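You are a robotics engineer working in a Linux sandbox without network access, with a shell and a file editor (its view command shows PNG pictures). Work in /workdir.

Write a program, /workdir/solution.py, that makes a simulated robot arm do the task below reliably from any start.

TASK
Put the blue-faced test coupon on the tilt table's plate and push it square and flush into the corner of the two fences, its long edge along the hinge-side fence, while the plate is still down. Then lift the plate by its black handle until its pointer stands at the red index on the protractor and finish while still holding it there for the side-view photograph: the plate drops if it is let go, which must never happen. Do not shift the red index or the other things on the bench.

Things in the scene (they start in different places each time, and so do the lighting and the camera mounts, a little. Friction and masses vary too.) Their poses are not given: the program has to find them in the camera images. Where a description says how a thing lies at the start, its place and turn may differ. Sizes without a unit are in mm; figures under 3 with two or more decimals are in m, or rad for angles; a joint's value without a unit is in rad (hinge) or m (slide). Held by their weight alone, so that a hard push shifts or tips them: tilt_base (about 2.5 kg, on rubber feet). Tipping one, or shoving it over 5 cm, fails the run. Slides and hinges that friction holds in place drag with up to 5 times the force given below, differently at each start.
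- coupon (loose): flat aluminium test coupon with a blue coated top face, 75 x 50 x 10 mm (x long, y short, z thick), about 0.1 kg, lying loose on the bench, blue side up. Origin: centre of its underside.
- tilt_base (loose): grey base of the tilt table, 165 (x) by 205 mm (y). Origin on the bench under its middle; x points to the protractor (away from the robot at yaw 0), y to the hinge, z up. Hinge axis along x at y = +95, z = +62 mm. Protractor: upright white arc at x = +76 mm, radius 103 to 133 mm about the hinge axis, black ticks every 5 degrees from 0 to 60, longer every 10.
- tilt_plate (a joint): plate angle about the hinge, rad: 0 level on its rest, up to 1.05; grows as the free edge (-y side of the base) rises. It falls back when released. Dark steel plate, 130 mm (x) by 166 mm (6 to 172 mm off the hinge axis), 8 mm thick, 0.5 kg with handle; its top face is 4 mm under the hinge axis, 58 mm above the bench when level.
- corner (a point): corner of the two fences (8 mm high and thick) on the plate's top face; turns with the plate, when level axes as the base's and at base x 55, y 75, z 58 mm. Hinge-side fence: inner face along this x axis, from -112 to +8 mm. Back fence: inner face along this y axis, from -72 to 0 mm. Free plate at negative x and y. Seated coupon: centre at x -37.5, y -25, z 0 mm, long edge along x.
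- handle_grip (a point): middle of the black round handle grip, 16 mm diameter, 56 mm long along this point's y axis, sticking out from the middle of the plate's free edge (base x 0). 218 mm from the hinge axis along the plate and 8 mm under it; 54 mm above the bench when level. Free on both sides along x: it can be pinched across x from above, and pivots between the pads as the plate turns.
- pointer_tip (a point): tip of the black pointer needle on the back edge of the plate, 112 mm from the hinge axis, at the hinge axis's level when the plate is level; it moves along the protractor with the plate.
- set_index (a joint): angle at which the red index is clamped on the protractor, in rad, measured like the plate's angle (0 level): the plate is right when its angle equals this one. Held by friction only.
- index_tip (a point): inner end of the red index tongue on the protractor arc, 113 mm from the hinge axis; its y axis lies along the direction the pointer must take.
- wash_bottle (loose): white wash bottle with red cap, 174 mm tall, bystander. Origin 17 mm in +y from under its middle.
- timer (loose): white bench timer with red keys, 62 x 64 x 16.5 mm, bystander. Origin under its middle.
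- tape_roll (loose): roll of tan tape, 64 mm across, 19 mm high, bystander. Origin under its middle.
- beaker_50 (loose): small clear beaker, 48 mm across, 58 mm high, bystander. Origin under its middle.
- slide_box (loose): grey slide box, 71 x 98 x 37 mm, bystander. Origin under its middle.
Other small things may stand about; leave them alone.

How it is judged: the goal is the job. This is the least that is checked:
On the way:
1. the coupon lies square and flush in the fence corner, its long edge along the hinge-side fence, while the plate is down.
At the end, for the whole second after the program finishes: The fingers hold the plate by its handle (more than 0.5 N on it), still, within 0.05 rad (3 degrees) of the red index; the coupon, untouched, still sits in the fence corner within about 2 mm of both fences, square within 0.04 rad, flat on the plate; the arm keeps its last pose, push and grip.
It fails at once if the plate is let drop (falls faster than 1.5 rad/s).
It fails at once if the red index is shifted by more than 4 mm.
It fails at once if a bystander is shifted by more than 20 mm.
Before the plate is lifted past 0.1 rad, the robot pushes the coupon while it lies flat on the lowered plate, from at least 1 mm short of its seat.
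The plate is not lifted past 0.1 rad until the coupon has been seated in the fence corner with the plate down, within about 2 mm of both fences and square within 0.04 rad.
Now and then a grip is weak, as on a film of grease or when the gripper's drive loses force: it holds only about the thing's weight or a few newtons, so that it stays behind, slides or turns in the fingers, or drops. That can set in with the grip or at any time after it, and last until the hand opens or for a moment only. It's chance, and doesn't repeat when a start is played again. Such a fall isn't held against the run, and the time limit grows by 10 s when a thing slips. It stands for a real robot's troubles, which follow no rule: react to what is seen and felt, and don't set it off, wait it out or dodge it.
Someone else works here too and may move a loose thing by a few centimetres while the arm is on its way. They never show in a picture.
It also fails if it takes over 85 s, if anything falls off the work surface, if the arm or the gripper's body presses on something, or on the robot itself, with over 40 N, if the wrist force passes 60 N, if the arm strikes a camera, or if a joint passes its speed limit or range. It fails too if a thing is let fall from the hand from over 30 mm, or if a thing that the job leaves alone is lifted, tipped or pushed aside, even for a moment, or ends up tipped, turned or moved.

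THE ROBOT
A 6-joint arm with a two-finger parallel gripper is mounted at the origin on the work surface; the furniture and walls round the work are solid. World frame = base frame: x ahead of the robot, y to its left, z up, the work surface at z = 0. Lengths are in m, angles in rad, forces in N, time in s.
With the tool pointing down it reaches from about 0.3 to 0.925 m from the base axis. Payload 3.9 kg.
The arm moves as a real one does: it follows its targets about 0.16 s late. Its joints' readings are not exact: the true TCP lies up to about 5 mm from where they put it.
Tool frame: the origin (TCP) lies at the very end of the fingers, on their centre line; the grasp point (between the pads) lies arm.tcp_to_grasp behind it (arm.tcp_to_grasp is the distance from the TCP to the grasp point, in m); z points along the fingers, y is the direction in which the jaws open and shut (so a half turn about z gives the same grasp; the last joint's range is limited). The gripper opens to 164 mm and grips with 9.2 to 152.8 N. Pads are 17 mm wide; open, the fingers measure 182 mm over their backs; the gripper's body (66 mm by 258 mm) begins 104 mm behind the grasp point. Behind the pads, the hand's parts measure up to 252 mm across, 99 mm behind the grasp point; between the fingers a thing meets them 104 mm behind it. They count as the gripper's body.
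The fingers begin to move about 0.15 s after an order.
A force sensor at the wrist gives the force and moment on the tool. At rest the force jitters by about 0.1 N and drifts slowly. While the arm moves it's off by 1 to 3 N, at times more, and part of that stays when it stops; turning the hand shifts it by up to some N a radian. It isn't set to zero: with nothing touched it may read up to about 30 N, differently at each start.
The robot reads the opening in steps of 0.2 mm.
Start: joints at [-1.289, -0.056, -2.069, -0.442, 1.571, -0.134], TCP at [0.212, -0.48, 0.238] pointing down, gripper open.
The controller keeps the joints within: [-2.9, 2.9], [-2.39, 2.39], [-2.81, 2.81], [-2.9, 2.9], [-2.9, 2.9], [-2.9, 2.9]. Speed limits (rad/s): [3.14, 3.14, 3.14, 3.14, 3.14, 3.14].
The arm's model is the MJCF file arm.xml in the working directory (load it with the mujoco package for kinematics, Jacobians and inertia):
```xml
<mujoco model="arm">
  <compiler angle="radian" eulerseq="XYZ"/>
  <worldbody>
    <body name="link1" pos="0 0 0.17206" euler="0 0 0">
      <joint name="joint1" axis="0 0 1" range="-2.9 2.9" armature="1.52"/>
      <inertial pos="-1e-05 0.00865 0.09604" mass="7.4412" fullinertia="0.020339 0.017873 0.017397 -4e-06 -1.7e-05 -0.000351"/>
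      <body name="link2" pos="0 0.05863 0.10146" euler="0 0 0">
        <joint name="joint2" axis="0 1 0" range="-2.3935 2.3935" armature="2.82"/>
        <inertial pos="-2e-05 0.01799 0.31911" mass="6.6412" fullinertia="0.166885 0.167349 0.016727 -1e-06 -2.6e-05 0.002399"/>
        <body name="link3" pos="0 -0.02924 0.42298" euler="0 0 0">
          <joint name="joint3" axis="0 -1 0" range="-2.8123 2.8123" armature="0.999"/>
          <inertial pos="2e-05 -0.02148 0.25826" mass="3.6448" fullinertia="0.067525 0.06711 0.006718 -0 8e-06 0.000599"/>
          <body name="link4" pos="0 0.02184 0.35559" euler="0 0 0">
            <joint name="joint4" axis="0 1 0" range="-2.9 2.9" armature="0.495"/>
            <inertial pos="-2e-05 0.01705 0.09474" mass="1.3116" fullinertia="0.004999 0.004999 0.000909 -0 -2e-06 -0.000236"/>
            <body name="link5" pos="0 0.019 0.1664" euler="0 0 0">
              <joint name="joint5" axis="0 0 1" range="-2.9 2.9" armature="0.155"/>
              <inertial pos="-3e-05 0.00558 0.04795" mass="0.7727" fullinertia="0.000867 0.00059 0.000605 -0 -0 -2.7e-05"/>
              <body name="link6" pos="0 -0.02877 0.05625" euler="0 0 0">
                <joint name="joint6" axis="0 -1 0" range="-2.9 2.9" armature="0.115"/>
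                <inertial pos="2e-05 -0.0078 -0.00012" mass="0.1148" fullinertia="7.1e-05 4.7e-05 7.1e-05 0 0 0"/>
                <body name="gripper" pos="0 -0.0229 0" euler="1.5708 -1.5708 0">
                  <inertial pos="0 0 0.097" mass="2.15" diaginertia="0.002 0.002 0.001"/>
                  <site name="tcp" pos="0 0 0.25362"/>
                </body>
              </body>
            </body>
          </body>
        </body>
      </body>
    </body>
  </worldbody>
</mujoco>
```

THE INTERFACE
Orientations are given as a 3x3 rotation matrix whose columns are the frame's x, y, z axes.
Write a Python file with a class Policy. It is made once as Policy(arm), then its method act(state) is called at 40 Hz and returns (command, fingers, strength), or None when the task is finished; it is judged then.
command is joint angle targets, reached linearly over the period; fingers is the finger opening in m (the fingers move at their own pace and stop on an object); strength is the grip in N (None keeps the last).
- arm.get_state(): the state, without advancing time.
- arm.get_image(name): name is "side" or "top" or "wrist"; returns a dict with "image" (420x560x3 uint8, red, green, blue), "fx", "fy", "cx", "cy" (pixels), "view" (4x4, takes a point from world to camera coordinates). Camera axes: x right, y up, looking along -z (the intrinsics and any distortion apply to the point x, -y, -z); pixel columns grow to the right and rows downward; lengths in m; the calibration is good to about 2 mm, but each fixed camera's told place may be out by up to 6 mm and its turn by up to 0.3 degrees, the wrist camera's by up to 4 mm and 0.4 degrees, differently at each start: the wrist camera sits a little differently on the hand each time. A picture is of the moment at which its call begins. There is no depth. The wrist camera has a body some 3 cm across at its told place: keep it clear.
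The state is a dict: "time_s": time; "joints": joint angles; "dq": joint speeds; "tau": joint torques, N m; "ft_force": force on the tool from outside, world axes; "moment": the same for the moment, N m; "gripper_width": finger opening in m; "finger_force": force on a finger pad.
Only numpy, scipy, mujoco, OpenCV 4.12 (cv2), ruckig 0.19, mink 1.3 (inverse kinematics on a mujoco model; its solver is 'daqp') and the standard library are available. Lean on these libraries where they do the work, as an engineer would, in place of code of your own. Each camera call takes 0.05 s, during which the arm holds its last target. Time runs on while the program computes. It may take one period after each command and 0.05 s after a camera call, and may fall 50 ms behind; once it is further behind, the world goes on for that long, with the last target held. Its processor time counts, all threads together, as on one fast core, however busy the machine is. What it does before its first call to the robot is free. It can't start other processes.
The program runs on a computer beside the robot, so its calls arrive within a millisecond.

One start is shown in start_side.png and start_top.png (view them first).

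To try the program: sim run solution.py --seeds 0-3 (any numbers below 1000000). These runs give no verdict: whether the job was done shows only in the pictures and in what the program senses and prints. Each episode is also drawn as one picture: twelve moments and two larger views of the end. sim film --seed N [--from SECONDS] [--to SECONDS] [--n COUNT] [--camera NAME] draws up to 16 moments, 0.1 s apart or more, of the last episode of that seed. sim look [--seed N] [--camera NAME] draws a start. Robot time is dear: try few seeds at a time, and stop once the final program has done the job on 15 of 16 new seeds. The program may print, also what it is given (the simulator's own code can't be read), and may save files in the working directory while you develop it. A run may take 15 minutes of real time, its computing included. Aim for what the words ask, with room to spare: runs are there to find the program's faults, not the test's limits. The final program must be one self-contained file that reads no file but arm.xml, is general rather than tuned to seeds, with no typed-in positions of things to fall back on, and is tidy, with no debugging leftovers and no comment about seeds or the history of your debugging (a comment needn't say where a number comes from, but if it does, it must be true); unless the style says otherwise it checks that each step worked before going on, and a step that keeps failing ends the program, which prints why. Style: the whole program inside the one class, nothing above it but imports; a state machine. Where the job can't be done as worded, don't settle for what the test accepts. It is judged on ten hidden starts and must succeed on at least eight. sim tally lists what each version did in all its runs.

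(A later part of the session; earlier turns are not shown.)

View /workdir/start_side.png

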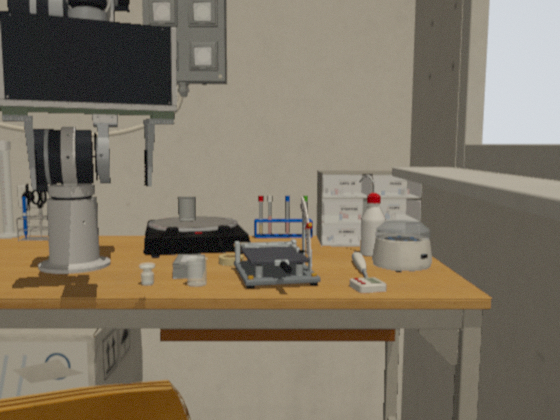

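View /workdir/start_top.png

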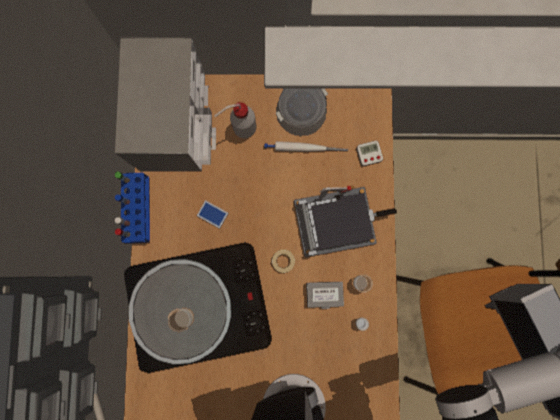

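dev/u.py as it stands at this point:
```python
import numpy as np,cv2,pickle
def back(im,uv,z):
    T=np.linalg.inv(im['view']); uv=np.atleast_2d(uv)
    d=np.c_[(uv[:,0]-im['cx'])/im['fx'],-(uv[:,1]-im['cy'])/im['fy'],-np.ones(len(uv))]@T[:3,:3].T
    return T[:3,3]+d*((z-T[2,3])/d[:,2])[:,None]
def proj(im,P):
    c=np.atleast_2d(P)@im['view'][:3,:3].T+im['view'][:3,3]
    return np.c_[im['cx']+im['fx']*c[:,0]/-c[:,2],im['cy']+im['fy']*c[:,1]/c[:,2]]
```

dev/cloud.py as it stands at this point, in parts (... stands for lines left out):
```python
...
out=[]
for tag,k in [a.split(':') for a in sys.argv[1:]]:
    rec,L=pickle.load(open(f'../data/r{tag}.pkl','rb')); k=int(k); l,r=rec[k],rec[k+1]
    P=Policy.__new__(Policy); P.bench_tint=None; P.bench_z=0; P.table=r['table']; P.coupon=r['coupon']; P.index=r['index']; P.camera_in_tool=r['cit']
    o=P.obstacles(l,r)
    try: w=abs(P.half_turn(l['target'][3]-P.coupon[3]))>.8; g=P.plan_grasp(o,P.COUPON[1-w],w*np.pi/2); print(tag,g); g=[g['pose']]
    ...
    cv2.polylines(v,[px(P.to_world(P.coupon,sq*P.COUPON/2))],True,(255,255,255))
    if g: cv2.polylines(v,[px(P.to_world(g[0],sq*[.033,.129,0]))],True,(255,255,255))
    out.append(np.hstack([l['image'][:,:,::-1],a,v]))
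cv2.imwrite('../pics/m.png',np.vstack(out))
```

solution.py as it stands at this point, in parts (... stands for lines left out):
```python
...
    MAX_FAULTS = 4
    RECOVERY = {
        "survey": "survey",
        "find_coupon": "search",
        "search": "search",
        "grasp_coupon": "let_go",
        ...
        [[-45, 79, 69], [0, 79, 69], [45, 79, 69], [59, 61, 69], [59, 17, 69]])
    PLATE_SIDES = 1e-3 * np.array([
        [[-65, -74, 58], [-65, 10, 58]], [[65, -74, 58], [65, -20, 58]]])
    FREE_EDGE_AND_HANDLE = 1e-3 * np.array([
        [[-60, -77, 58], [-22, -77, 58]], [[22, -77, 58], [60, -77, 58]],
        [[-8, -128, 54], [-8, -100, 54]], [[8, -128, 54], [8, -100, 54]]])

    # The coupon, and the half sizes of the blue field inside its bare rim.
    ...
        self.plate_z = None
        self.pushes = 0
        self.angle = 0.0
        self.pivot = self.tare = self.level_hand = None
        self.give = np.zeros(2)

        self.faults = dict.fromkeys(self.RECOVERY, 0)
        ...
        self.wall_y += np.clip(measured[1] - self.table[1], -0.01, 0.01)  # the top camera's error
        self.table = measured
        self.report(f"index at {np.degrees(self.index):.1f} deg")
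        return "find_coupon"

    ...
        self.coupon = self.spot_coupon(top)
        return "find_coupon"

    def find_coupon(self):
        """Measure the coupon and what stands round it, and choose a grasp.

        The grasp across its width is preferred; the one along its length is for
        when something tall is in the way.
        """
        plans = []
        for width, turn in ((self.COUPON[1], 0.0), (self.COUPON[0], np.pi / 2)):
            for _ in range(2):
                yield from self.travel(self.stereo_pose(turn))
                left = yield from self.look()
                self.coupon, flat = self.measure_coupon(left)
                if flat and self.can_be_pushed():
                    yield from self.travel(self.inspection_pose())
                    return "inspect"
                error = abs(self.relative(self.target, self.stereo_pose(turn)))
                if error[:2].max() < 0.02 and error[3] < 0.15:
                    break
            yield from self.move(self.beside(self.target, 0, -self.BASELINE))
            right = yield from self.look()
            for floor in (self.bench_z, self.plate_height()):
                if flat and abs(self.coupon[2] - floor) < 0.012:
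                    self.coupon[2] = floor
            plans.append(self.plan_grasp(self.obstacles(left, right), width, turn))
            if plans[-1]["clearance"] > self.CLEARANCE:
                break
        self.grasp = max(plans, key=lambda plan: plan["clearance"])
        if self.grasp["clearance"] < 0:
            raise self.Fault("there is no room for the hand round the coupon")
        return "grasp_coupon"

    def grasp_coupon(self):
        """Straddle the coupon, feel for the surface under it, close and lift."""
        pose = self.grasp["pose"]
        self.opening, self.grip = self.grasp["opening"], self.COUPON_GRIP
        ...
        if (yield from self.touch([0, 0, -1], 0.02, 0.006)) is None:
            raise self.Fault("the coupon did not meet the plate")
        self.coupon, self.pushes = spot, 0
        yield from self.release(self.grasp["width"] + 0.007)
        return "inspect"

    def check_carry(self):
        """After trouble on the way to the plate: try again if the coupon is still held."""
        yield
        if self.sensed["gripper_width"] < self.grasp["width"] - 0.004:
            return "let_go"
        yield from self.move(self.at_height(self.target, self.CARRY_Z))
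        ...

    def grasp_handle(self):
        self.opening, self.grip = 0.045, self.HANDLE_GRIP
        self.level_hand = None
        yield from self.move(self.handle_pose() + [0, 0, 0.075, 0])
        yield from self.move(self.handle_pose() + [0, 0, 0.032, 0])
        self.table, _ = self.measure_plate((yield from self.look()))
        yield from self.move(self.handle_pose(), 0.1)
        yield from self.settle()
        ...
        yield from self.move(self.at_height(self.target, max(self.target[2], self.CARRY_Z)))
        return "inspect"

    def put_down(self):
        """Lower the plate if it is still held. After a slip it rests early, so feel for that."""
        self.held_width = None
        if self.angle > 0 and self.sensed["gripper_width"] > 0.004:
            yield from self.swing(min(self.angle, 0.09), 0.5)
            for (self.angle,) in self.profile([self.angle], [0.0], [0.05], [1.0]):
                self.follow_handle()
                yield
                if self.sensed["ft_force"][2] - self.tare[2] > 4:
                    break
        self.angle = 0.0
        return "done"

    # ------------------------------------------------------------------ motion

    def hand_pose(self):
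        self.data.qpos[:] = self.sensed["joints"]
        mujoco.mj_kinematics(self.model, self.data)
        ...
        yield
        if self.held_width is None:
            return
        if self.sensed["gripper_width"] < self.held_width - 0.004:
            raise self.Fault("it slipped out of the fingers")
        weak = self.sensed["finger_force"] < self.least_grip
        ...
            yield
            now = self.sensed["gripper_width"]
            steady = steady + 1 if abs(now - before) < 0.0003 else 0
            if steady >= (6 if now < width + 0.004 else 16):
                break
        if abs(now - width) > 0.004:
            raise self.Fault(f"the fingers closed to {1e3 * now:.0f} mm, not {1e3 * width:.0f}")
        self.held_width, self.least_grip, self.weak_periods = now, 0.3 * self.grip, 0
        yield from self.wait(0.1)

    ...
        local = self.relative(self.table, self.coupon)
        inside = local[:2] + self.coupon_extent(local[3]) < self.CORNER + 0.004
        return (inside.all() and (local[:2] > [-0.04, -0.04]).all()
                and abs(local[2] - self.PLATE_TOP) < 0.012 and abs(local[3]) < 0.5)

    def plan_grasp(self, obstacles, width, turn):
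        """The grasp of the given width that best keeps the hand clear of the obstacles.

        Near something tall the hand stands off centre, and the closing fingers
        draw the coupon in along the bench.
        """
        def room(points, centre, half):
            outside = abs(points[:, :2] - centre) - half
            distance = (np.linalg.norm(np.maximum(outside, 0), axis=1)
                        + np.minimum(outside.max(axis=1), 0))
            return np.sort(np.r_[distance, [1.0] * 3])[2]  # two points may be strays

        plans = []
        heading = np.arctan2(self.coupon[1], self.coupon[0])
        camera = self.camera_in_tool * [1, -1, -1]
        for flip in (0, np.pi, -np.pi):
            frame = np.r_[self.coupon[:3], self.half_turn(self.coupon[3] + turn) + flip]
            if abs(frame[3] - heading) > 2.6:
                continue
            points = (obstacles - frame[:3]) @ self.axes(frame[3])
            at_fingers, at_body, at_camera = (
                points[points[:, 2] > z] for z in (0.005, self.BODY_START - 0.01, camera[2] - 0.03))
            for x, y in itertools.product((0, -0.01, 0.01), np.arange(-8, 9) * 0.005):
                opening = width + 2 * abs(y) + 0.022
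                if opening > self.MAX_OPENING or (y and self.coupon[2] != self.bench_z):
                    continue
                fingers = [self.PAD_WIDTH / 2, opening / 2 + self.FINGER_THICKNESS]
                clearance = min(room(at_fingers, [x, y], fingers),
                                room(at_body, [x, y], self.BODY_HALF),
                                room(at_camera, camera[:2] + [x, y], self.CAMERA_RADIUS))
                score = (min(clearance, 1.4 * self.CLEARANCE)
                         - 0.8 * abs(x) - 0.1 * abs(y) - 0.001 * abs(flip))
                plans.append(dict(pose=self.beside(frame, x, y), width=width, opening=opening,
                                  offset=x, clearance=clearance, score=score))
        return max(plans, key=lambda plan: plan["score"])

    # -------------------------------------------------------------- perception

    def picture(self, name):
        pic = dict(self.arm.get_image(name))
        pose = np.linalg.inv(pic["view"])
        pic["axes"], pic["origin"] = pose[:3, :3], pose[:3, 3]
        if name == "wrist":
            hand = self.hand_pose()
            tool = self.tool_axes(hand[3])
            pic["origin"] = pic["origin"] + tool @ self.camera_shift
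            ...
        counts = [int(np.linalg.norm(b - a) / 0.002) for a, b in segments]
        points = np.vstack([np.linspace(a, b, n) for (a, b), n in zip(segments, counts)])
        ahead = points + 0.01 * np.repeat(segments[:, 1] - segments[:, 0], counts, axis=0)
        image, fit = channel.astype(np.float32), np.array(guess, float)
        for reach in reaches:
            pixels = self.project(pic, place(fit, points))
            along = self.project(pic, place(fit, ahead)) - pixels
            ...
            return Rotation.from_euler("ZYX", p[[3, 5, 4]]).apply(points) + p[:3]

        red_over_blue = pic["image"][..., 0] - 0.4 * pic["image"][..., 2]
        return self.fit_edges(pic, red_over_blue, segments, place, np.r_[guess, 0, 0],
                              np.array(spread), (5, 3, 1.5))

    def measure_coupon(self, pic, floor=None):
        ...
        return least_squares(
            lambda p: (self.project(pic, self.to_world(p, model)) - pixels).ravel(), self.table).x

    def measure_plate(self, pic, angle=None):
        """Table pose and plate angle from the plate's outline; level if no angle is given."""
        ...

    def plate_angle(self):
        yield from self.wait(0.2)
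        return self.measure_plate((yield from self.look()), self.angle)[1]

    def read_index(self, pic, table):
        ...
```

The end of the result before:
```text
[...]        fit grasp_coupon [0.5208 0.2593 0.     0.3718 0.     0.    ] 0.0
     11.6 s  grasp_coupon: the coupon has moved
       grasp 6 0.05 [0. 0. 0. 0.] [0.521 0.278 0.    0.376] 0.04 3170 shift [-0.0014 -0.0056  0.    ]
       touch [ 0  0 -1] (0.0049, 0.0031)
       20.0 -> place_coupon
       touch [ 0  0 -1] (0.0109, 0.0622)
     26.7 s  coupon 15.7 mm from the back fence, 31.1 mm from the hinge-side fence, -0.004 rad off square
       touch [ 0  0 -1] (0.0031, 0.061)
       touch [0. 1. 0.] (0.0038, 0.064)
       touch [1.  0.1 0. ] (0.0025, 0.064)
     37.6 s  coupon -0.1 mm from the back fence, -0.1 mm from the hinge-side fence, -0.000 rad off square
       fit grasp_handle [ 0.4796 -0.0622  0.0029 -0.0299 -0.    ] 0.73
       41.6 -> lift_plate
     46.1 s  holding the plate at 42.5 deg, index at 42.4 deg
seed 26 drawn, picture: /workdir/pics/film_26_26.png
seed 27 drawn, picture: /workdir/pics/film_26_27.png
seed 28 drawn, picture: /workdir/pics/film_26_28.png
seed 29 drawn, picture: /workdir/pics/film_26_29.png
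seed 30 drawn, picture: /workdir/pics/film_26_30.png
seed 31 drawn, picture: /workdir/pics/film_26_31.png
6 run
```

```bash
cd /workdir/dev; sed -i 's/P.bench_z=0;/P.bench_z=0; P.coupon=P.spot_coupon(rec[0]); P.wall_y=P.spot_wall(rec[0]);/; s/P.index=r\[.index.\];/P.index=r["index"]; P.coupon[2]=0;/; s/out.append(np.hstack(\[l\[.image.\]\[:,:,::-1\],a,v\]))/out.append(np.hstack([a[:,:],v])[:,:960][:380])/; s/np.vstack(out)/np.vstack([np.hstack(out[i:i+2]) for i in range(0,len(out),2)])/; s/280-(p/200-(p/' cloud.py; python cloud.py 698185:4 698185:6 709041:3 709041:5 992087:3 992087:5 930800:3 930800:5 | cut -c1-20
```

View /workdir/pics/m.png

```text
698185 {'pose': arra
698185 {'pose': arra
709041 {'pose': arra
709041 {'pose': arra
992087 {'pose': arra
992087 {'pose': arra
930800 {'pose': arra
930800 {'pose': arra
```

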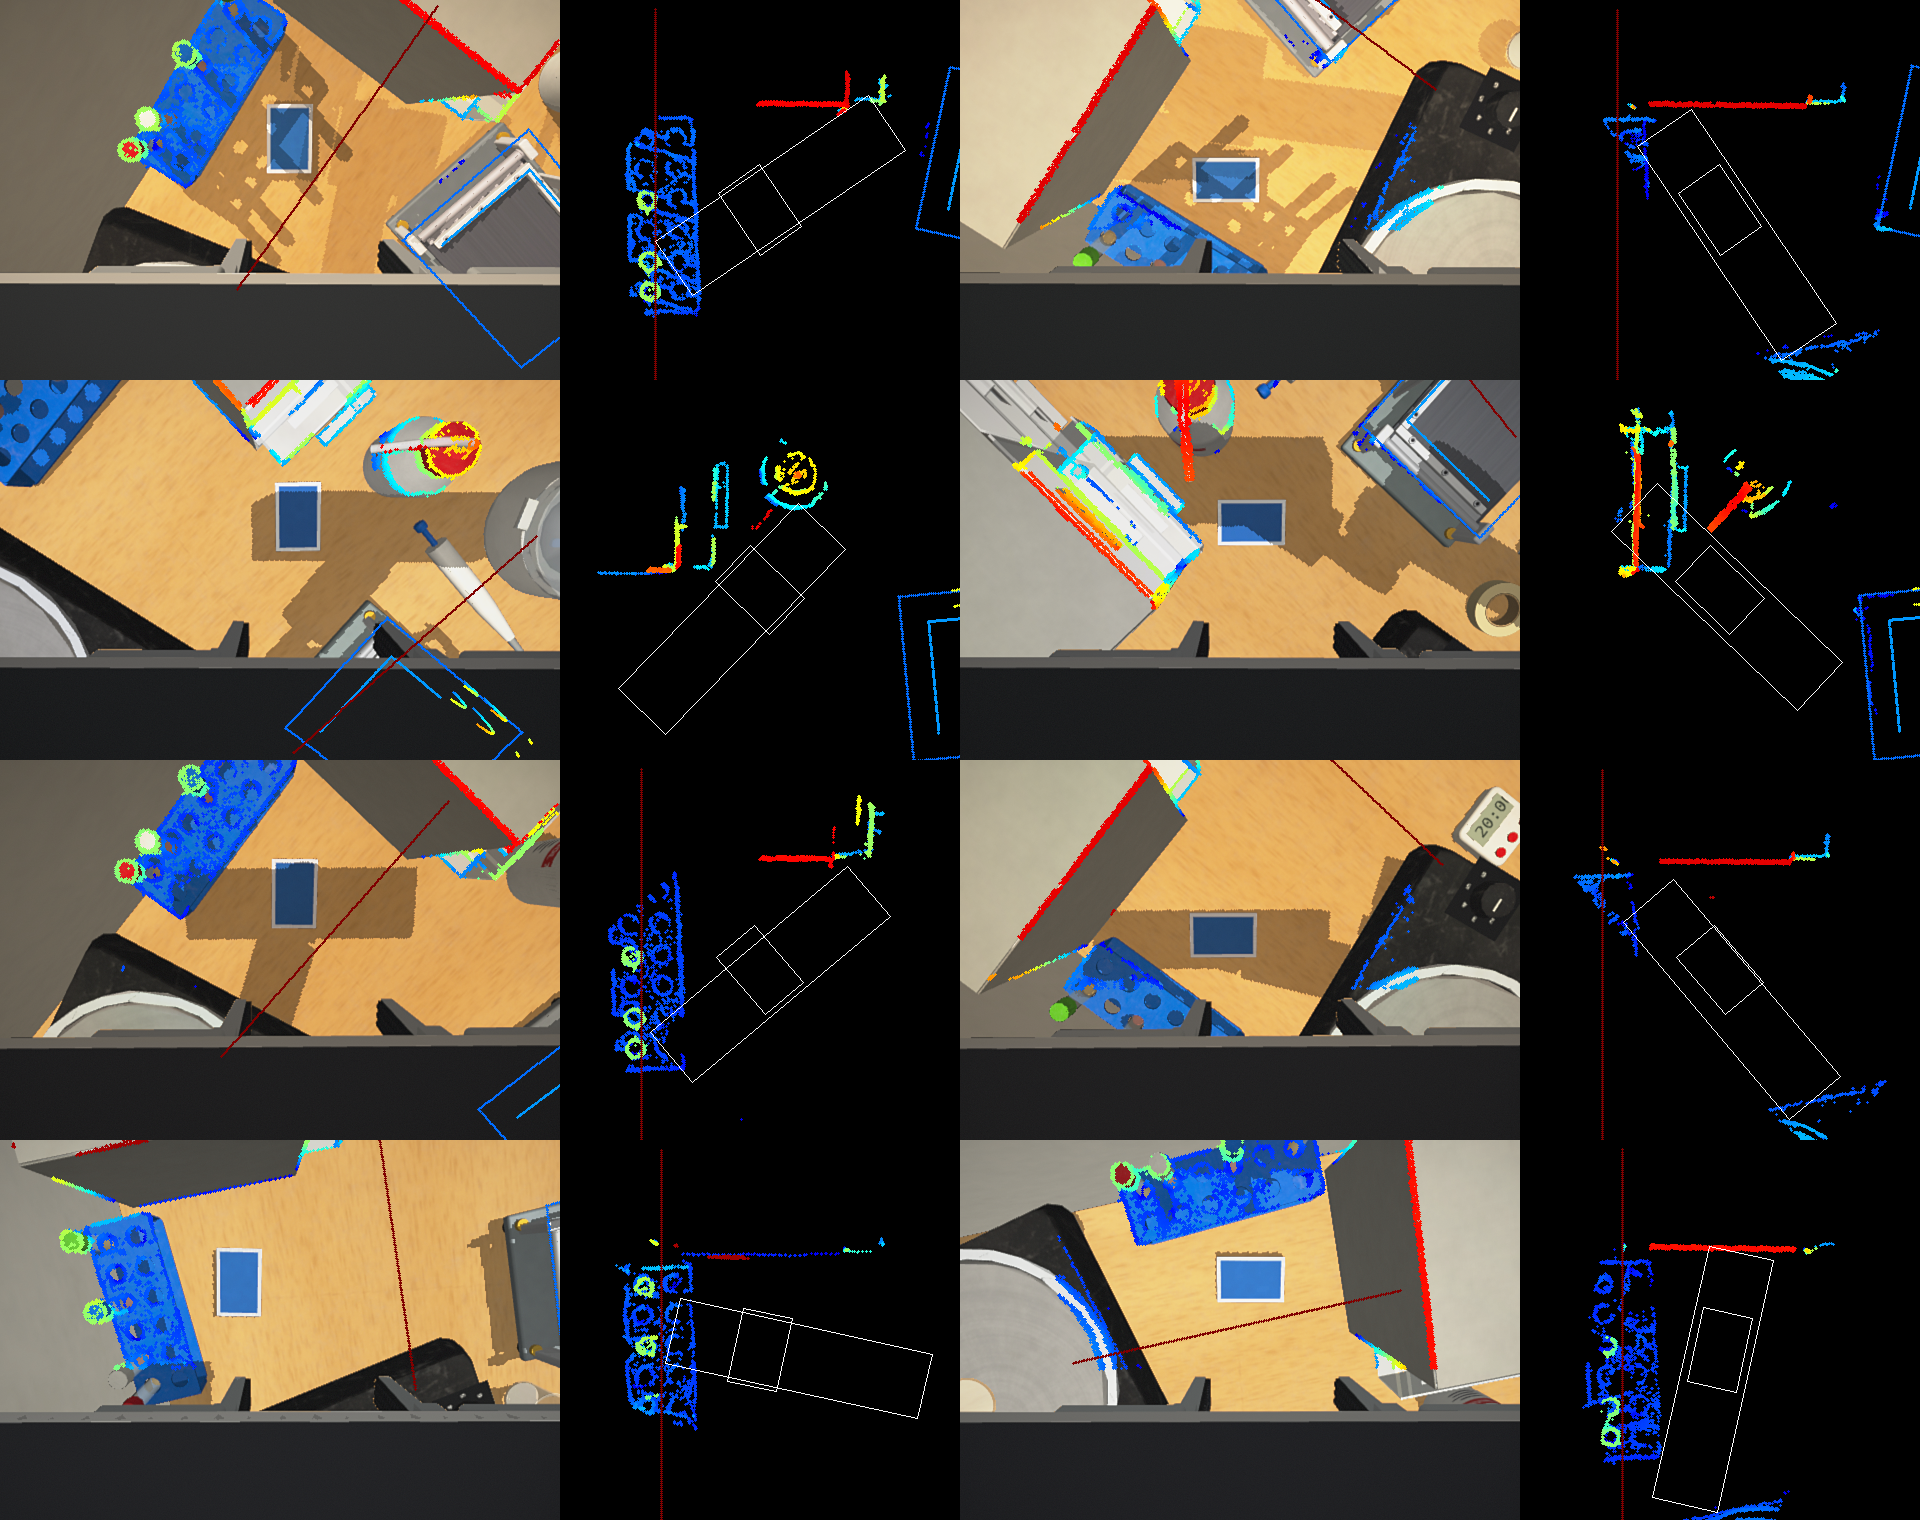

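```bash
cd /workdir; cat > dev/ed5.py <<'E'
exec(open('dev/ed.py').read())
sub('find_coupon','''
    def find_coupon(self):
        """Measure the coupon and what stands round it, and choose a grasp.

        The grasp across its width is preferred; the one along its length is for
        when something tall is in the way.
        """
        obstacles, kinds = [], []
        for width, turn in ((self.COUPON[1], 0.0), (self.COUPON[0], np.pi / 2)):
            for _ in range(2):
                yield from self.travel(self.stereo_pose(turn))
                left = yield from self.look()
                self.coupon, flat = self.measure_coupon(left)
                if flat and self.can_be_pushed():
                    yield from self.travel(self.inspection_pose())
                    return "inspect"
                error = abs(self.relative(self.target, self.stereo_pose(turn)))
                if error[:2].max() < 0.02 and error[3] < 0.15:
                    break
            yield from self.move(self.beside(self.target, 0, -self.BASELINE))
            obstacles.append(self.obstacles(left, (yield from self.look())))
            kinds.append((width, turn))
            for floor in (self.bench_z, self.plate_height()):
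                if flat and abs(self.coupon[2] - floor) < 0.012:
                    self.coupon[2] = floor
            self.grasp = max((self.plan_grasp(np.vstack(obstacles), *kind) for kind in kinds),
                             key=lambda plan: plan["score"])
            if self.grasp["clearance"] > self.CLEARANCE and self.grasp["score"] > 0.008:
                break
        if self.grasp["clearance"] < 0:
            raise self.Fault("there is no room for the hand round the coupon")
        return "grasp_coupon"
''')
sub('plan_grasp','''
    def plan_grasp(self, obstacles, width, turn):
        """The grasp of the given width that best keeps the hand clear of the obstacles.

        Near something tall the hand stands off centre or a little askew, and the
        closing fingers draw the coupon in along the bench.
        """
        def cost(choice):
            flip, twist, x, y = np.abs(choice)
            return 0.001 * flip + 0.05 * twist + 0.6 * x + 0.1 * y

        def room(pose, points, centre, half):
            outside = abs((points - pose[:2]) @ self.axes(pose[3])[:2, :2] - centre) - half
            distance = (np.linalg.norm(np.maximum(outside, 0), axis=1)
                        + np.minimum(outside.max(axis=1), 0))
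            return np.partition(np.r_[distance, [1.0] * 3], 2)[2]  # two points may be strays

        camera = self.camera_in_tool * [1, -1, -1]
        at_fingers, at_body, at_camera = (obstacles[obstacles[:, 2] > self.coupon[2] + z, :2]
                                          for z in (0.005, self.BODY_START - 0.01, camera[2] - 0.03))
        heading = np.arctan2(self.coupon[1], self.coupon[0])
        sideways = np.arange(-8, 9) * 0.005 if self.coupon[2] == self.bench_z else [0.0]
        choices = itertools.product((0, np.pi, -np.pi), np.linspace(-0.2, 0.2, 5),
                                    (0, -0.01, 0.01), sideways)
        ample, best = 1.5 * self.CLEARANCE, dict(score=-np.inf)
        for flip, twist, x, y in sorted(choices, key=cost):
            penalty = cost((flip, twist, x, y))
            if ample - penalty < best["score"]:
                break
            yaw = self.half_turn(self.coupon[3] + turn) + flip + twist
            opening = width + 2 * abs(y) + 0.022
            if opening > self.MAX_OPENING or abs(yaw - heading) > 2.6:
                continue
            pose = self.beside(np.r_[self.coupon[:3], yaw], x, y)
            fingers = [self.PAD_WIDTH / 2, opening / 2 + self.FINGER_THICKNESS]
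            clearance = min(room(pose, at_fingers, 0, fingers),
                            room(pose, at_body, 0, self.BODY_HALF),
                            room(pose, at_camera, camera[:2], self.CAMERA_RADIUS))
            score = min(clearance, ample) + 3 * min(clearance - 0.005, 0) - penalty
            if score > best["score"]:
                best = dict(pose=pose, width=width, opening=opening, offset=x,
                            clearance=clearance, score=score)
        return best
''')
sub('put_down','''
    def put_down(self):
        """Lower the plate while it is held. After a slip it rests early, so feel for that."""
        self.held_width = None
        yield from self.wait(0.1)
        for goal, speed in ((min(self.angle, 0.12), 0.5), (0.0, 0.06)):
            for (angle,) in self.profile([self.angle], [goal], [speed], [1.0]):
                lost = self.sensed["gripper_width"] < self.HANDLE_WIDTH - 0.005
                if lost or (angle < 0.12 and self.sensed["ft_force"][2] - self.tare[2] > 4):
                    break
                self.angle = angle
                self.follow_handle()
                yield
        self.angle = 0.0
        return "done"
''')
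rep('''            if steady >= (6 if now < width + 0.004 else 16):
                break
        if abs(now - width) > 0.004:''','''            if steady >= (6 if now < width + 0.002 else 16):
                break
        if not -0.004 < now - width < 0.007:''')
rep("self.weak_periods = now, 0.3","self.weak_periods = width, 0.3")
rep("< self.held_width - 0.004","< self.held_width - 0.005")
rep('''self.grasp["width"] - 0.004''','''self.grasp["width"] - 0.005''')
rep('''        yield from self.release(self.grasp["width"] + 0.007)''','''        yield from self.release(self.sensed["gripper_width"] + 0.008)''')
rep("abs(local[3]) < 0.5)","abs(local[3]) < 0.6)")
rep('''    FREE_EDGE_AND_HANDLE = 1e-3 * np.array([
        [[-60, -77, 58], [-22, -77, 58]], [[22, -77, 58], [60, -77, 58]],
        [[-8, -128, 54], [-8, -100, 54]], [[8, -128, 54], [8, -100, 54]]])''','''    HANDLE_SIDES = 1e-3 * np.array([
        [[-8, -128, 54], [-8, -98, 54]], [[8, -128, 54], [8, -98, 54]]])''')
sub('measure_plate','''
    def centre_on_handle(self, pic):
        """The table's pose, shifted along its x axis to where the handle is seen."""
        def place(p, points):
            return self.to_world(self.beside(self.table, p[0], 0), points)

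        fit, agreement = self.fit_edges(pic, pic["image"], self.HANDLE_SIDES, place,
                                        [0.0], [0.003], (8, 3, 1.5))
        if agreement < 0.4:
            raise self.Fault("the handle is not where it should be")
        return self.beside(self.table, fit[0], 0)

    def measure_plate(self, pic):
        """Angle of the raised plate, from its two sides."""
        def place(p, points):
            angle, shift, turn = p
            raised = Rotation.from_rotvec([-angle, 0, 0]).apply(points - self.HINGE) + self.HINGE
            return self.to_world(self.beside(self.table, shift, 0) + [0, 0, 0, turn], raised)

        fits = [self.fit_edges(pic, pic["image"], self.PLATE_SIDES, place, [start, 0, 0],
                               [0.1, 0.002, 0.003], (5, 3, 1.5))
                for start in (self.angle - 0.01, self.angle - 0.04)]
        fit, agreement = max(fits, key=lambda result: result[1])
        if agreement < 0.5:
            raise self.Fault("the plate is not where it should be")
        return fit[0]
''')
rep("self.measure_plate((yield from self.look()), self.angle)[1]","self.measure_plate((yield from self.look()))")
rep("self.table, _ = self.measure_plate((yield from self.look()))","self.table = self.centre_on_handle((yield from self.look()))")
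rep('''        image, fit = channel.astype(np.float32), np.array(guess, float)
''','''        image, guess, spread = channel.astype(np.float32), np.array(guess), np.array(spread)
        fit = guess
''')
rep('''np.r_[guess, 0, 0],
                              np.array(spread), (5''','''np.r_[guess, 0, 0],
                              spread, (5''')
rep("        self.level_hand = None\n","")
open('solution.py','w').write(s)
E
python dev/ed5.py; cat solution.py | sed -n 1,520p; awk 'length>100{print FILENAME": "FNR}' solution.py
```

```bash
cd /workdir/dev; cat > reg.py <<'E'
from u import *
import sys,glob,time; sys.path.insert(0,'..')
from solution import Policy
np.set_printoptions(precision=3,suppress=True,linewidth=200)
for f in sorted(glob.glob('../data/r*.pkl')):
    rec,L=pickle.load(open(f,'rb'))
    h=[r for r in rec if r['state']=='hold_plate']; g=[r for r in rec if r['state']=='grasp_handle']
    if not h: continue
    P=Policy.__new__(Policy); P.table=g[0]['table']; P.table=t0=P.measure_table([r for r in rec if r['state']=='inspect' and r['t']<g[0]['t']][-1]); ag=[]; P.fit_edges=lambda *a:(lambda r:(ag.append(round(float(r[1]),2)),r)[1])(Policy.fit_edges(P,*a))
    P.table=P.centre_on_handle(g[0]); P.angle=h[0]['angle']; an=P.measure_plate(h[0]); o=f"{f[9:15]} {P.relative(t0,P.table)[0]*1e3:.1f} {an-P.angle:.4f} {ag}"
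    k=[i for i,r in enumerate(rec) if r['state']=='grasp_coupon'][-1]; ks=[k-2]+([k-4] if rec[k-4]['state']=='find_coupon' and rec[k-3]['state']=='find_coupon' else [])
    P.bench_tint=None; P.bench_z=0; P.coupon=P.spot_coupon(rec[0]); P.wall_y=P.spot_wall(rec[0]); r=rec[k]; P.coupon=r['coupon']; P.index=r['index']; P.camera_in_tool=r['cit']
    ob=np.vstack([P.obstacles(rec[i],rec[i+1]) for i in ks[::-1]]); t=time.process_time()
    for w,tu in ((.05,0),(.075,np.pi/2))[:len(ks)]:
        b=P.plan_grasp(ob,w,tu); o+=f" | {P.relative(b['pose'],P.coupon+[0,0,0,tu])[[0,1,3]]} c{b['clearance']:.3f} s{b['score']:.3f}"
    print(o,round(time.process_time()-t,2))
E
python reg.py
```

```text
import itertools

import cv2
import mink
import mujoco
import numpy as np
import ruckig
from scipy.optimize import least_squares
from scipy.spatial.transform import Rotation


class Policy:
    """Seats the coupon in the fence corner, then holds the plate at the red index.

    Each state is a generator that yields once per control period and returns the
    next state's name. A state whose check fails raises Fault and is followed by
    its recovery state. Poses are (x, y, z, yaw); the hand always points down.
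    """

    class Fault(Exception):
        """A step did not work."""

    DT = 0.025
    MAX_FAULTS = 4
    RECOVERY = {
        "survey": "survey",
        "find_coupon": "search",
        "search": "search",
        "grasp_coupon": "let_go",
        "place_coupon": "check_carry",
        "check_carry": "let_go",
        "let_go": "let_go",
        "inspect": "search",
        "push_coupon": "inspect",
        "grasp_handle": "lower_plate",
        "lift_plate": "lower_plate",
        "hold_plate": "lower_plate",
        "lower_plate": "lower_plate",
        "put_down": "done",
    }

    # The tilt table, in its base's frame with the plate level.
    BASE_HALF = np.array([0.0825, 0.1025])
    PLATE_TOP = 0.058
    HINGE = np.array([0.0, 0.095, 0.062])
    CORNER = np.array([0.055, 0.075])
    HANDLE = np.array([0.0, -0.123, 0.054])
    HANDLE_WIDTH = 0.016
    TONGUE_X = 0.0702
    SOCKET_RADIUS = 0.0015
    SCREWS = 1e-3 * np.array(
        [[-45, 79, 69], [0, 79, 69], [45, 79, 69], [59, 61, 69], [59, 17, 69]])
    PLATE_SIDES = 1e-3 * np.array([
        [[-65, -74, 58], [-65, 10, 58]], [[65, -74, 58], [65, -20, 58]]])
    HANDLE_SIDES = 1e-3 * np.array([
        [[-8, -128, 54], [-8, -98, 54]], [[8, -128, 54], [8, -98, 54]]])

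    # The coupon, and the half sizes of the blue field inside its bare rim.
    COUPON = np.array([0.075, 0.050, 0.010])
    BLUE = np.array([0.0335, 0.021])
    SEAT = CORNER - COUPON[:2] / 2
    SEAT_TOLERANCE = 0.0006
    SQUARE_TOLERANCE = 0.015

    # Where it is set down on the plate (x, y, skew). Held lengthwise, the hand's
    # body lies across the table and has to be swung clear of the protractor.
    SET_DOWN = (0.003, 0.020, 0.0)
    LENGTHWISE_SET_DOWN = (-0.028, -0.028, -0.35)

    # The hand, in the tool frame.
    MAX_OPENING = 0.164
    FINGER_THICKNESS = 0.009
    PAD_WIDTH = 0.017
    BODY_HALF = np.array([0.033, 0.129])
    BODY_START = 0.110
    CAMERA_RADIUS = 0.015
    CLEARANCE = 0.012
    BASELINE = 0.04
    FREE_ROWS = 250  # the hand hides the wrist picture below this row
    COUPON_GRIP = 18.0
    HANDLE_GRIP = 35.0

    # Heights of the fingertips over the bench.
    TRAVEL_Z = 0.26
    SURVEY_Z = 0.17
    CARRY_Z = 0.13

    def __init__(self, arm):
        self.arm = arm
        self.model = mujoco.MjModel.from_xml_path("arm.xml")
        self.data = mujoco.MjData(self.model)
        self.ik = mink.Configuration(self.model)
        self.ik_task = mink.FrameTask("tcp", "site", 1.0, 1.0)
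        self.ik_limits = [mink.ConfigurationLimit(self.model)]

        self.sensed = arm.get_state()
        self.ik.update(self.sensed["joints"])
        self.target = self.hand_pose()
        self.home = np.r_[self.target[:2], self.TRAVEL_Z, self.target[3]]
        self.opening, self.grip = 0.07, self.COUPON_GRIP
        self.held_width = None
        self.least_grip, self.weak_periods = 0.0, 0

        self.camera_shift = np.zeros(3)
        self.camera_in_tool = None
        self.table = self.coupon = self.index = self.wall_y = self.grasp = None
        self.bench_tint = None
        self.bench_z = 0.0
        self.plate_z = None
        self.pushes = 0
        self.angle = 0.0
        self.pivot = self.tare = self.level_hand = None
        self.give = np.zeros(2)

        self.faults = dict.fromkeys(self.RECOVERY, 0)
        self.state = "survey"
        self.running = self.survey()

    def act(self, state):
        self.sensed = state
        while self.state != "done":
            try:
                next(self.running)
                return self.ik.q, self.opening, self.grip
            except StopIteration as result:
                self.enter(result.value)
            except self.Fault as fault:
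                self.report(f"{self.state}: {fault}")
                self.faults[self.state] += 1
                if self.faults[self.state] > self.MAX_FAULTS:
                    self.report(f"giving up, {self.state} keeps failing")
                    self.enter("put_down" if self.angle > 0 else "done")
                else:
                    self.enter(self.RECOVERY[self.state])
        return None

    def enter(self, name):
        self.state = name
        if name != "done":
            self.running = getattr(self, name)()

    def report(self, text):
        print(f"{self.sensed['time_s']:5.1f} s  {text}")

    # ------------------------------------------------------------------ states

    def survey(self):
        """Locate the table, calibrate the wrist camera on it and read the index."""
        yield from self.move(self.at_height(self.target, self.TRAVEL_Z))
        yield from self.move(self.home)
        top = self.picture("top")
        self.table = self.spot_table(top)
        self.coupon = self.spot_coupon(top)
        self.wall_y = self.spot_wall(top)
        self.camera_shift[:] = 0
        first = self.on_table(-0.04, -0.03 + self.other_view(), self.SURVEY_Z, np.pi / 2)
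        second = first - [0, 0, 0, np.pi / 2]
        yield from self.travel(first)
        pic = yield from self.look()
        seen_first = self.measure_table(pic)
        self.index = self.read_index(pic, seen_first)
        yield from self.move(second)
        seen_second = self.measure_table((yield from self.look()))

        # The camera's mounting error turns with the hand; the table does not.
        turn_first, turn_second = (self.tool_axes(p[3])[:2, :2] for p in (first, second))
        shift = np.linalg.solve(turn_first - turn_second, (seen_second - seen_first)[:2])
        if np.linalg.norm(shift) > 0.008 or abs(seen_second[3] - seen_first[3]) > 0.015:
            raise self.Fault("the table moved between the two views")
        self.camera_shift[:2] = shift
        measured = seen_second + np.r_[turn_second @ shift, 0, 0]
        self.wall_y += np.clip(measured[1] - self.table[1], -0.01, 0.01)  # the top camera's error
        self.table = measured
        self.report(f"index at {np.degrees(self.index):.1f} deg")
        return "find_coupon"

    def search(self):
        """Clear the top camera's view and find the table and the coupon afresh."""
        yield from self.travel(self.home)
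        top = yield from self.look("top")
        self.table = self.spot_table(top)
        self.coupon = self.spot_coupon(top)
        return "find_coupon"

    def find_coupon(self):
        """Measure the coupon and what stands round it, and choose a grasp.

        The grasp across its width is preferred; the one along its length is for
        when something tall is in the way.
        """
        obstacles, kinds = [], []
        for width, turn in ((self.COUPON[1], 0.0), (self.COUPON[0], np.pi / 2)):
            for _ in range(2):
                yield from self.travel(self.stereo_pose(turn))
                left = yield from self.look()
                self.coupon, flat = self.measure_coupon(left)
                if flat and self.can_be_pushed():
                    yield from self.travel(self.inspection_pose())
                    return "inspect"
                error = abs(self.relative(self.target, self.stereo_pose(turn)))
                if error[:2].max() < 0.02 and error[3] < 0.15:
                    break
            yield from self.move(self.beside(self.target, 0, -self.BASELINE))
            obstacles.append(self.obstacles(left, (yield from self.look())))
            kinds.append((width, turn))
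            for floor in (self.bench_z, self.plate_height()):
                if flat and abs(self.coupon[2] - floor) < 0.012:
                    self.coupon[2] = floor
            self.grasp = max((self.plan_grasp(np.vstack(obstacles), *kind) for kind in kinds),
                             key=lambda plan: plan["score"])
            if self.grasp["clearance"] > self.CLEARANCE and self.grasp["score"] > 0.008:
                break
        if self.grasp["clearance"] < 0:
            raise self.Fault("there is no room for the hand round the coupon")
        return "grasp_coupon"

    def grasp_coupon(self):
        """Straddle the coupon, feel for the surface under it, close and lift."""
        pose = self.grasp["pose"]
        self.opening, self.grip = self.grasp["opening"], self.COUPON_GRIP
        speed, limit = (0.4, 20) if self.grasp["clearance"] > 0.008 else (0.03, 8)
        on_bench = pose[2] == self.bench_z
        margin = 0.008 if on_bench else 0.02
        yield from self.cross(self.at_height(pose, self.TRAVEL_Z))
        if speed < 0.1:
            yield from self.move(self.at_height(pose, self.CARRY_Z))
        yield from self.move(pose + [0, 0, 0.035, 0], speed, limit)
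        self.check_coupon_unmoved((yield from self.look()))
        yield from self.move(pose + [0, 0, margin, 0], min(speed, 0.1), limit)
        floor = yield from self.touch([0, 0, -1], margin + 0.008, 0.006)
        if floor is not None:
            yield from self.move(self.at_height(pose, floor[2] + 0.0015))
            if on_bench and abs(floor[2]) < 0.007:
                self.bench_z = floor[2]
        yield from self.close_on(self.grasp["width"])
        yield from self.move(self.at_height(self.target, self.CARRY_Z))
        return "place_coupon"

    def place_coupon(self):
        """Set the coupon down clear of both fences, coming in beside the protractor."""
        self.least_grip = 0.0  # the plate is now the nearest safe place, however weak the grip
        start = self.relative(self.table, self.target)
        if start[0] > 0.07:
            yield from self.cross(self.on_table(0.0, np.sign(start[1]) * 0.15, self.CARRY_Z))
        yield from self.cross(self.inspection_pose())
        self.table = self.measure_table((yield from self.look()))
        lengthwise = self.grasp["width"] == self.COUPON[0]
        x, y, skew = self.LENGTHWISE_SET_DOWN if lengthwise else self.SET_DOWN
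        spot = self.on_table(x, y, self.plate_height(), skew)
        hand = self.beside(spot + [0, 0, 0, lengthwise * np.pi / 2], self.grasp["offset"], 0)
        yield from self.move(hand + [0, 0, 0.035, 0])
        yield from self.move(hand + [0, 0, 0.012, 0], 0.1)
        if (yield from self.touch([0, 0, -1], 0.02, 0.006)) is None:
            raise self.Fault("the coupon did not meet the plate")
        self.coupon, self.pushes = spot, 0
        yield from self.release(self.sensed["gripper_width"] + 0.008)
        return "inspect"

    def check_carry(self):
        """After trouble on the way to the plate: try again if the coupon is still held."""
        yield
        if self.sensed["gripper_width"] < self.grasp["width"] - 0.005:
            return "let_go"
        yield from self.move(self.at_height(self.target, self.CARRY_Z))
        return "place_coupon"

    def let_go(self):
        """After a bad grasp or a slip: put back anything still held and start over."""
        self.held_width = None
        where, floor = self.hand_pose(), self.grasp["pose"][2]
        self.command(where)
        if self.opening == 0:
            if where[2] > floor + 0.006 and self.sensed["gripper_width"] > 0.04:
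                yield from self.move(self.at_height(where, min(where[2], floor + 0.015)), 0.15)
                yield from self.touch([0, 0, -1], 0.02, 0.006)
            yield from self.release(self.sensed["gripper_width"] + 0.012)
        yield from self.move(self.at_height(self.target, self.TRAVEL_Z))
        self.coupon[:2], self.opening = where[:2], 0.07
        return "find_coupon"

    def inspect(self):
        """Measure the coupon against the fences in one picture."""
        yield from self.move(self.at_height(self.target, max(self.target[2], 0.09)))
        yield from self.move(self.inspection_pose())
        pic = yield from self.look()
        self.table = self.measure_table(pic)
        self.coupon, flat = self.measure_coupon(pic)
        if not (flat and self.can_be_pushed()):
            raise self.Fault("the coupon does not lie flat and free on the plate")
        self.coupon, _ = self.measure_coupon(pic, self.table[2] + self.PLATE_TOP)
        local = self.relative(self.table, self.coupon)
        gap = self.SEAT - local[:2]
        self.report(f"coupon {1e3 * gap[0]:.1f} mm from the back fence, {1e3 * gap[1]:.1f} mm"
                    f" from the hinge-side fence, {local[3]:.3f} rad off square")
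        if gap.min() < -2.5 * self.SEAT_TOLERANCE:
            raise self.Fault("the coupon lies on a fence")
        # A gap that repeated pushes do not close is the camera's error, if it is small.
        tolerance = self.SEAT_TOLERANCE * (1 if self.pushes < 2 else 2)
        if gap.max() < tolerance and abs(local[3]) < self.SQUARE_TOLERANCE:
            self.pushes = 0
            return "grasp_handle"
        if self.pushes > self.MAX_FAULTS:
            self.report("giving up, the coupon will not seat")
            return "done"
        return "push_coupon"

    def push_coupon(self):
        """Push the coupon to the hinge-side fence, then along it to the back fence."""
        self.pushes += 1
        x, y, _, skew = self.relative(self.table, self.coupon)
        half_x, half_y = self.coupon_extent(skew)
        if self.SEAT[1] - y > self.SEAT_TOLERANCE / 2 or abs(skew) > self.SQUARE_TOLERANCE / 2:
            self.opening = 0.0
            reach = self.FINGER_THICKNESS
            yield from self.push([x, y - half_y - reach - 0.004],
                                 [x, self.CORNER[1] - self.COUPON[1] - reach])
        if self.SEAT[0] - x > self.SEAT_TOLERANCE / 2:
            # One finger pushes, just outside the coupon's middle and bearing towards
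            # the hinge, which keeps both ends of the coupon against the fence.
            self.opening = 0.06
            reach = self.PAD_WIDTH / 2
            line = self.SEAT[1] - 0.004 - (self.opening + self.FINGER_THICKNESS) / 2
            start, end = x - half_x - reach - 0.007, self.CORNER[0] - self.COUPON[0] - reach
            yield from self.push([start, line - 0.1 * (end - start)], [end, line])
        self.opening = 0.045
        return "inspect"

    def grasp_handle(self):
        self.opening, self.grip = 0.045, self.HANDLE_GRIP
        yield from self.move(self.handle_pose() + [0, 0, 0.075, 0])
        yield from self.move(self.handle_pose() + [0, 0, 0.032, 0])
        self.table = self.centre_on_handle((yield from self.look()))
        yield from self.move(self.handle_pose(), 0.1)
        yield from self.settle()
        self.tare = yield from self.mean_force()
        self.level_hand, self.give = self.target.copy(), np.zeros(2)
        self.pivot = self.level_hand[:3] + self.axes(self.table[3]) @ (self.HINGE - self.HANDLE)
        yield from self.close_on(self.HANDLE_WIDTH, self.follow_handle)
        return "lift_plate"

    def lift_plate(self):
        """Lift to the index, then make up by eye for what the handle crept in the pads."""
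        yield from self.swing(self.index)
        seen = yield from self.plate_angle()
        if abs(seen - self.angle) > 0.035:
            raise self.Fault(f"the handle has slipped, plate at {np.degrees(seen):.1f} deg")
        yield from self.swing(self.angle + self.index - seen)
        return "hold_plate"

    def hold_plate(self):
        """Check that the plate stands still at the index."""
        first = yield from self.plate_angle()
        yield from self.wait(0.3)
        second = yield from self.plate_angle()
        if abs(second - self.index) > 0.015 or abs(second - first) > 0.005:
            raise self.Fault(f"the plate does not stay put, now at {np.degrees(second):.1f} deg")
        yield from self.tick()
        self.report(f"holding the plate at {np.degrees(second):.1f} deg,"
                    f" index at {np.degrees(self.index):.1f} deg")
        return "done"

    def lower_plate(self):
        """Bring the plate back to its rest, let go of it and check the coupon again."""
        yield from self.put_down()
        yield from self.release(0.045)
        yield from self.move(self.at_height(self.target, max(self.target[2], self.CARRY_Z)))
        return "inspect"

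    def put_down(self):
        """Lower the plate while it is held. After a slip it rests early, so feel for that."""
        self.held_width = None
        yield from self.wait(0.1)
        for goal, speed in ((min(self.angle, 0.12), 0.5), (0.0, 0.06)):
            for (angle,) in self.profile([self.angle], [goal], [speed], [1.0]):
                lost = self.sensed["gripper_width"] < self.HANDLE_WIDTH - 0.005
                if lost or (angle < 0.12 and self.sensed["ft_force"][2] - self.tare[2] > 4):
                    break
                self.angle = angle
                self.follow_handle()
                yield
        self.angle = 0.0
        return "done"

    # ------------------------------------------------------------------ motion

    def hand_pose(self):
        self.data.qpos[:] = self.sensed["joints"]
        mujoco.mj_kinematics(self.model, self.data)
        site = self.data.site("tcp")
        return np.r_[site.xpos, np.arctan2(site.xmat[3], site.xmat[0])]

    def command(self, pose):
        self.target = np.array(pose, float)
        self.ik_task.set_target(mink.SE3.from_rotation_and_translation(
            mink.SO3.from_matrix(self.tool_axes(pose[3])), self.target[:3]))
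        for _ in range(2):
            step = mink.solve_ik(self.ik, [self.ik_task], 1.0, "daqp", 1e-6, limits=self.ik_limits)
            self.ik.integrate_inplace(step, 1.0)

    def profile(self, start, goal, speed, acceleration):
        """Samples of a jerk-limited straight move, one per period."""
        request = ruckig.InputParameter(len(start))
        request.current_position, request.target_position = list(start), list(goal)
        request.max_velocity, request.max_acceleration = speed, acceleration
        request.max_jerk = [7 * a for a in acceleration]
        request.synchronization = ruckig.Synchronization.Phase
        path = ruckig.Trajectory(len(start))
        ruckig.Ruckig(len(start)).calculate(request, path)
        for k in range(int(np.ceil(path.duration / self.DT))):
            yield path.at_time(min((k + 1) * self.DT, path.duration))[0]

    def tick(self):
        """Let one period pass, watching the grip on whatever is held."""
        yield
        if self.held_width is None:
            return
        if self.sensed["gripper_width"] < self.held_width - 0.005:
            raise self.Fault("it slipped out of the fingers")
        weak = self.sensed["finger_force"] < self.least_grip
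        self.weak_periods = self.weak_periods + 1 if weak else 0
        if self.weak_periods > 3:
            raise self.Fault("the grip has gone weak")

    def wait(self, seconds):
        for _ in range(round(seconds / self.DT)):
            yield from self.tick()

    def settle(self):
        for _ in range(24):
            yield from self.tick()
            error = abs(self.hand_pose() - self.target)
            if error[:3].max() < 0.0005 and error[3] < 0.003:
                return

    def mean_force(self):
        samples = []
        for _ in range(4):
            yield from self.tick()
            samples.append(self.sensed["ft_force"])
        return np.mean(samples, axis=0)

    def move(self, goal, speed=0.45, limit=20):
        """Straight move that backs off if the hand runs into something."""
        force, trail = self.sensed["ft_force"], [self.hand_pose()]
        for pose in self.profile(self.target, goal, [speed] * 3 + [1.5], [1.2] * 3 + [4.0]):
            self.command(pose)
            yield from self.tick()
            trail.append(self.hand_pose())
            if np.linalg.norm(self.sensed["ft_force"] - force) > limit:
                self.command(trail[max(0, len(trail) - 12)])
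                yield from self.wait(0.3)
                raise self.Fault("unexpected contact")
            force = 0.95 * force + 0.05 * self.sensed["ft_force"]

    def cross(self, goal):
        """Move that does its turning where the hand's body cannot sweep the wall."""
        limit = self.wall_y - np.linalg.norm(self.BODY_HALF) - self.CLEARANCE
        if abs(goal[3] - self.target[3]) > 0.05:
            for pose in (self.target, goal):
                if pose[1] > limit:
                    yield from self.move(np.r_[pose[0], limit, pose[2:]])
        yield from self.move(goal)

    def travel(self, goal):
        """Go up, across above everything on the bench, and down."""
        if not np.allclose(self.target[[0, 1, 3]], goal[[0, 1, 3]]):
            yield from self.move(self.at_height(self.target, self.TRAVEL_Z))
            yield from self.cross(self.at_height(goal, self.TRAVEL_Z))
        yield from self.move(goal)

    def touch(self, direction, distance, speed, threshold=2.5):
        """Creep until resisted; returns the pose of the contact, or None."""
        yield from self.settle()
        tare = yield from self.mean_force()
        step = np.r_[direction, 0] * speed * self.DT
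        for _ in range(int(distance / speed / self.DT)):
            self.command(self.target + step)
            yield from self.tick()
            if np.dot(tare - self.sensed["ft_force"], direction) > threshold:
                depth = np.dot((self.target - self.hand_pose())[:3], direction)
                contact = self.target - depth * np.r_[direction, 0]
                self.command(contact - 0.0003 * np.r_[direction, 0])
                yield from self.wait(0.1)
                return contact
        return None

    def close_on(self, width, each_period=lambda: None):
        self.opening = 0.0
        steady = 0
        for _ in range(120):
            before = self.sensed["gripper_width"]
            each_period()
            yield
            now = self.sensed["gripper_width"]
            steady = steady + 1 if abs(now - before) < 0.0003 else 0
            if steady >= (6 if now < width + 0.002 else 16):
                break
        if not -0.004 < now - width < 0.007:
            raise self.Fault(f"the fingers closed to {1e3 * now:.0f} mm, not {1e3 * width:.0f}")
        self.held_width, self.least_grip, self.weak_periods = width, 0.3 * self.grip, 0
        yield from self.wait(0.1)

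    def release(self, opening):
        self.held_width, self.opening = None, opening
        for _ in range(40):
            yield
            if self.sensed["gripper_width"] > opening - 0.002:
                return

    def push(self, start, seated):
        """One stroke over the plate, from start until the coupon meets a fence."""
        above = self.plate_height() + 0.018
        yield from self.move(self.on_table(*start, above))
        for _ in range(40):
            if abs(self.sensed["gripper_width"] - self.opening) < 0.002:
                break
            yield
        if self.plate_z is None:
            yield from self.move(self.on_table(*start, above - 0.015), 0.1)
            floor = yield from self.touch([0, 0, -1], 0.008, 0.004)
solution.py: 633
solution.py: 919
```

```text
046302 1.5 -0.0130 [0.93, 0.88, 0.88] | [-0.    0.01  0.  ] c0.018 s0.017 0.0
072597 1.9 -0.0086 [0.93, 0.88, 0.88] | [0. 0. 0.] c0.041 s0.018 0.0
131883 2.4 -0.0084 [0.93, 0.85, 0.85] | [0.   0.02 0.  ] c0.020 s0.016 0.0
173758 2.2 -0.0079 [0.93, 0.88, 0.88] | [ 0.01  0.04 -0.2 ] c-0.021 s-0.120 | [ 0.   0.  -0.2] c0.020 s0.005 0.4
320150 1.2 -0.0099 [0.93, 0.94, 0.94] | [0.01 0.04 0.  ] c0.003 s-0.013 | [-0.   -0.01  0.  ] c0.018 s0.017 0.21
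492930 2.4 -0.0164 [0.93, 0.91, 0.91] | [0.    0.025 0.   ] c0.015 s0.012 0.01
508950 1.9 -0.0120 [0.93, 0.99, 0.99] | [-0.01  0.04  0.2 ] c-0.003 s-0.046 | [0.    0.005 0.   ] c0.018 s0.018 0.31
604924 1.4 -0.0108 [0.93, 0.91, 0.94] | [-0.    0.01  0.  ] c0.010 s0.009 0.03
606769 1.9 -0.0205 [0.93, 0.9, 0.9] | [0. 0. 0.] c0.053 s0.018 0.0
636184 1.7 -0.0151 [0.93, 0.87, 0.87] | [0. 0. 0.] c0.036 s0.018 0.0
639716 2.7 -0.0104 [0.93, 0.81, 0.81] | [-0.    0.01  0.  ] c0.016 s0.015 0.01
648502 1.5 -0.0168 [0.93, 0.82, 0.82] | [0. 0. 0.] c0.044 s0.018 0.0
698185 2.5 -0.0037 [0.93, 0.82, 0.84] | [0.01 0.04 0.1 ] c0.013 s-0.002 | [0.01 0.03 0.  ] c0.009 s0.000 0.38
709041 2.4 -0.0080 [0.93, 0.93, 0.93] | [0.01  0.015 0.2  ] c0.015 s-0.002 | [-0.01  0.03  0.2 ] c-0.020 s-0.115 0.52
743246 1.5 -0.0119 [0.93, 0.93, 0.93] | [0. 0. 0.] c0.040 s0.018 0.0
751784 1.7 -0.0134 [0.93, 0.91, 0.91] | [0. 0. 0.] c0.025 s0.018 0.0
926635 1.7 -0.0097 [0.93, 0.99, 0.99] | [0. 0. 0.] c0.039 s0.018 0.0
930800 2.1 -0.0170 [0.93, 0.94, 0.94] | [0.   0.04 0.  ] c0.004 s-0.003 | [ 0.01 -0.03  0.  ] c-0.001 s-0.027 0.56
992087 1.3 -0.0113 [0.93, 0.88, 0.88] | [0.01  0.005 0.   ] c0.007 s0.001 | [0.01 0.03 0.  ] c0.017 s0.008 0.19
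```

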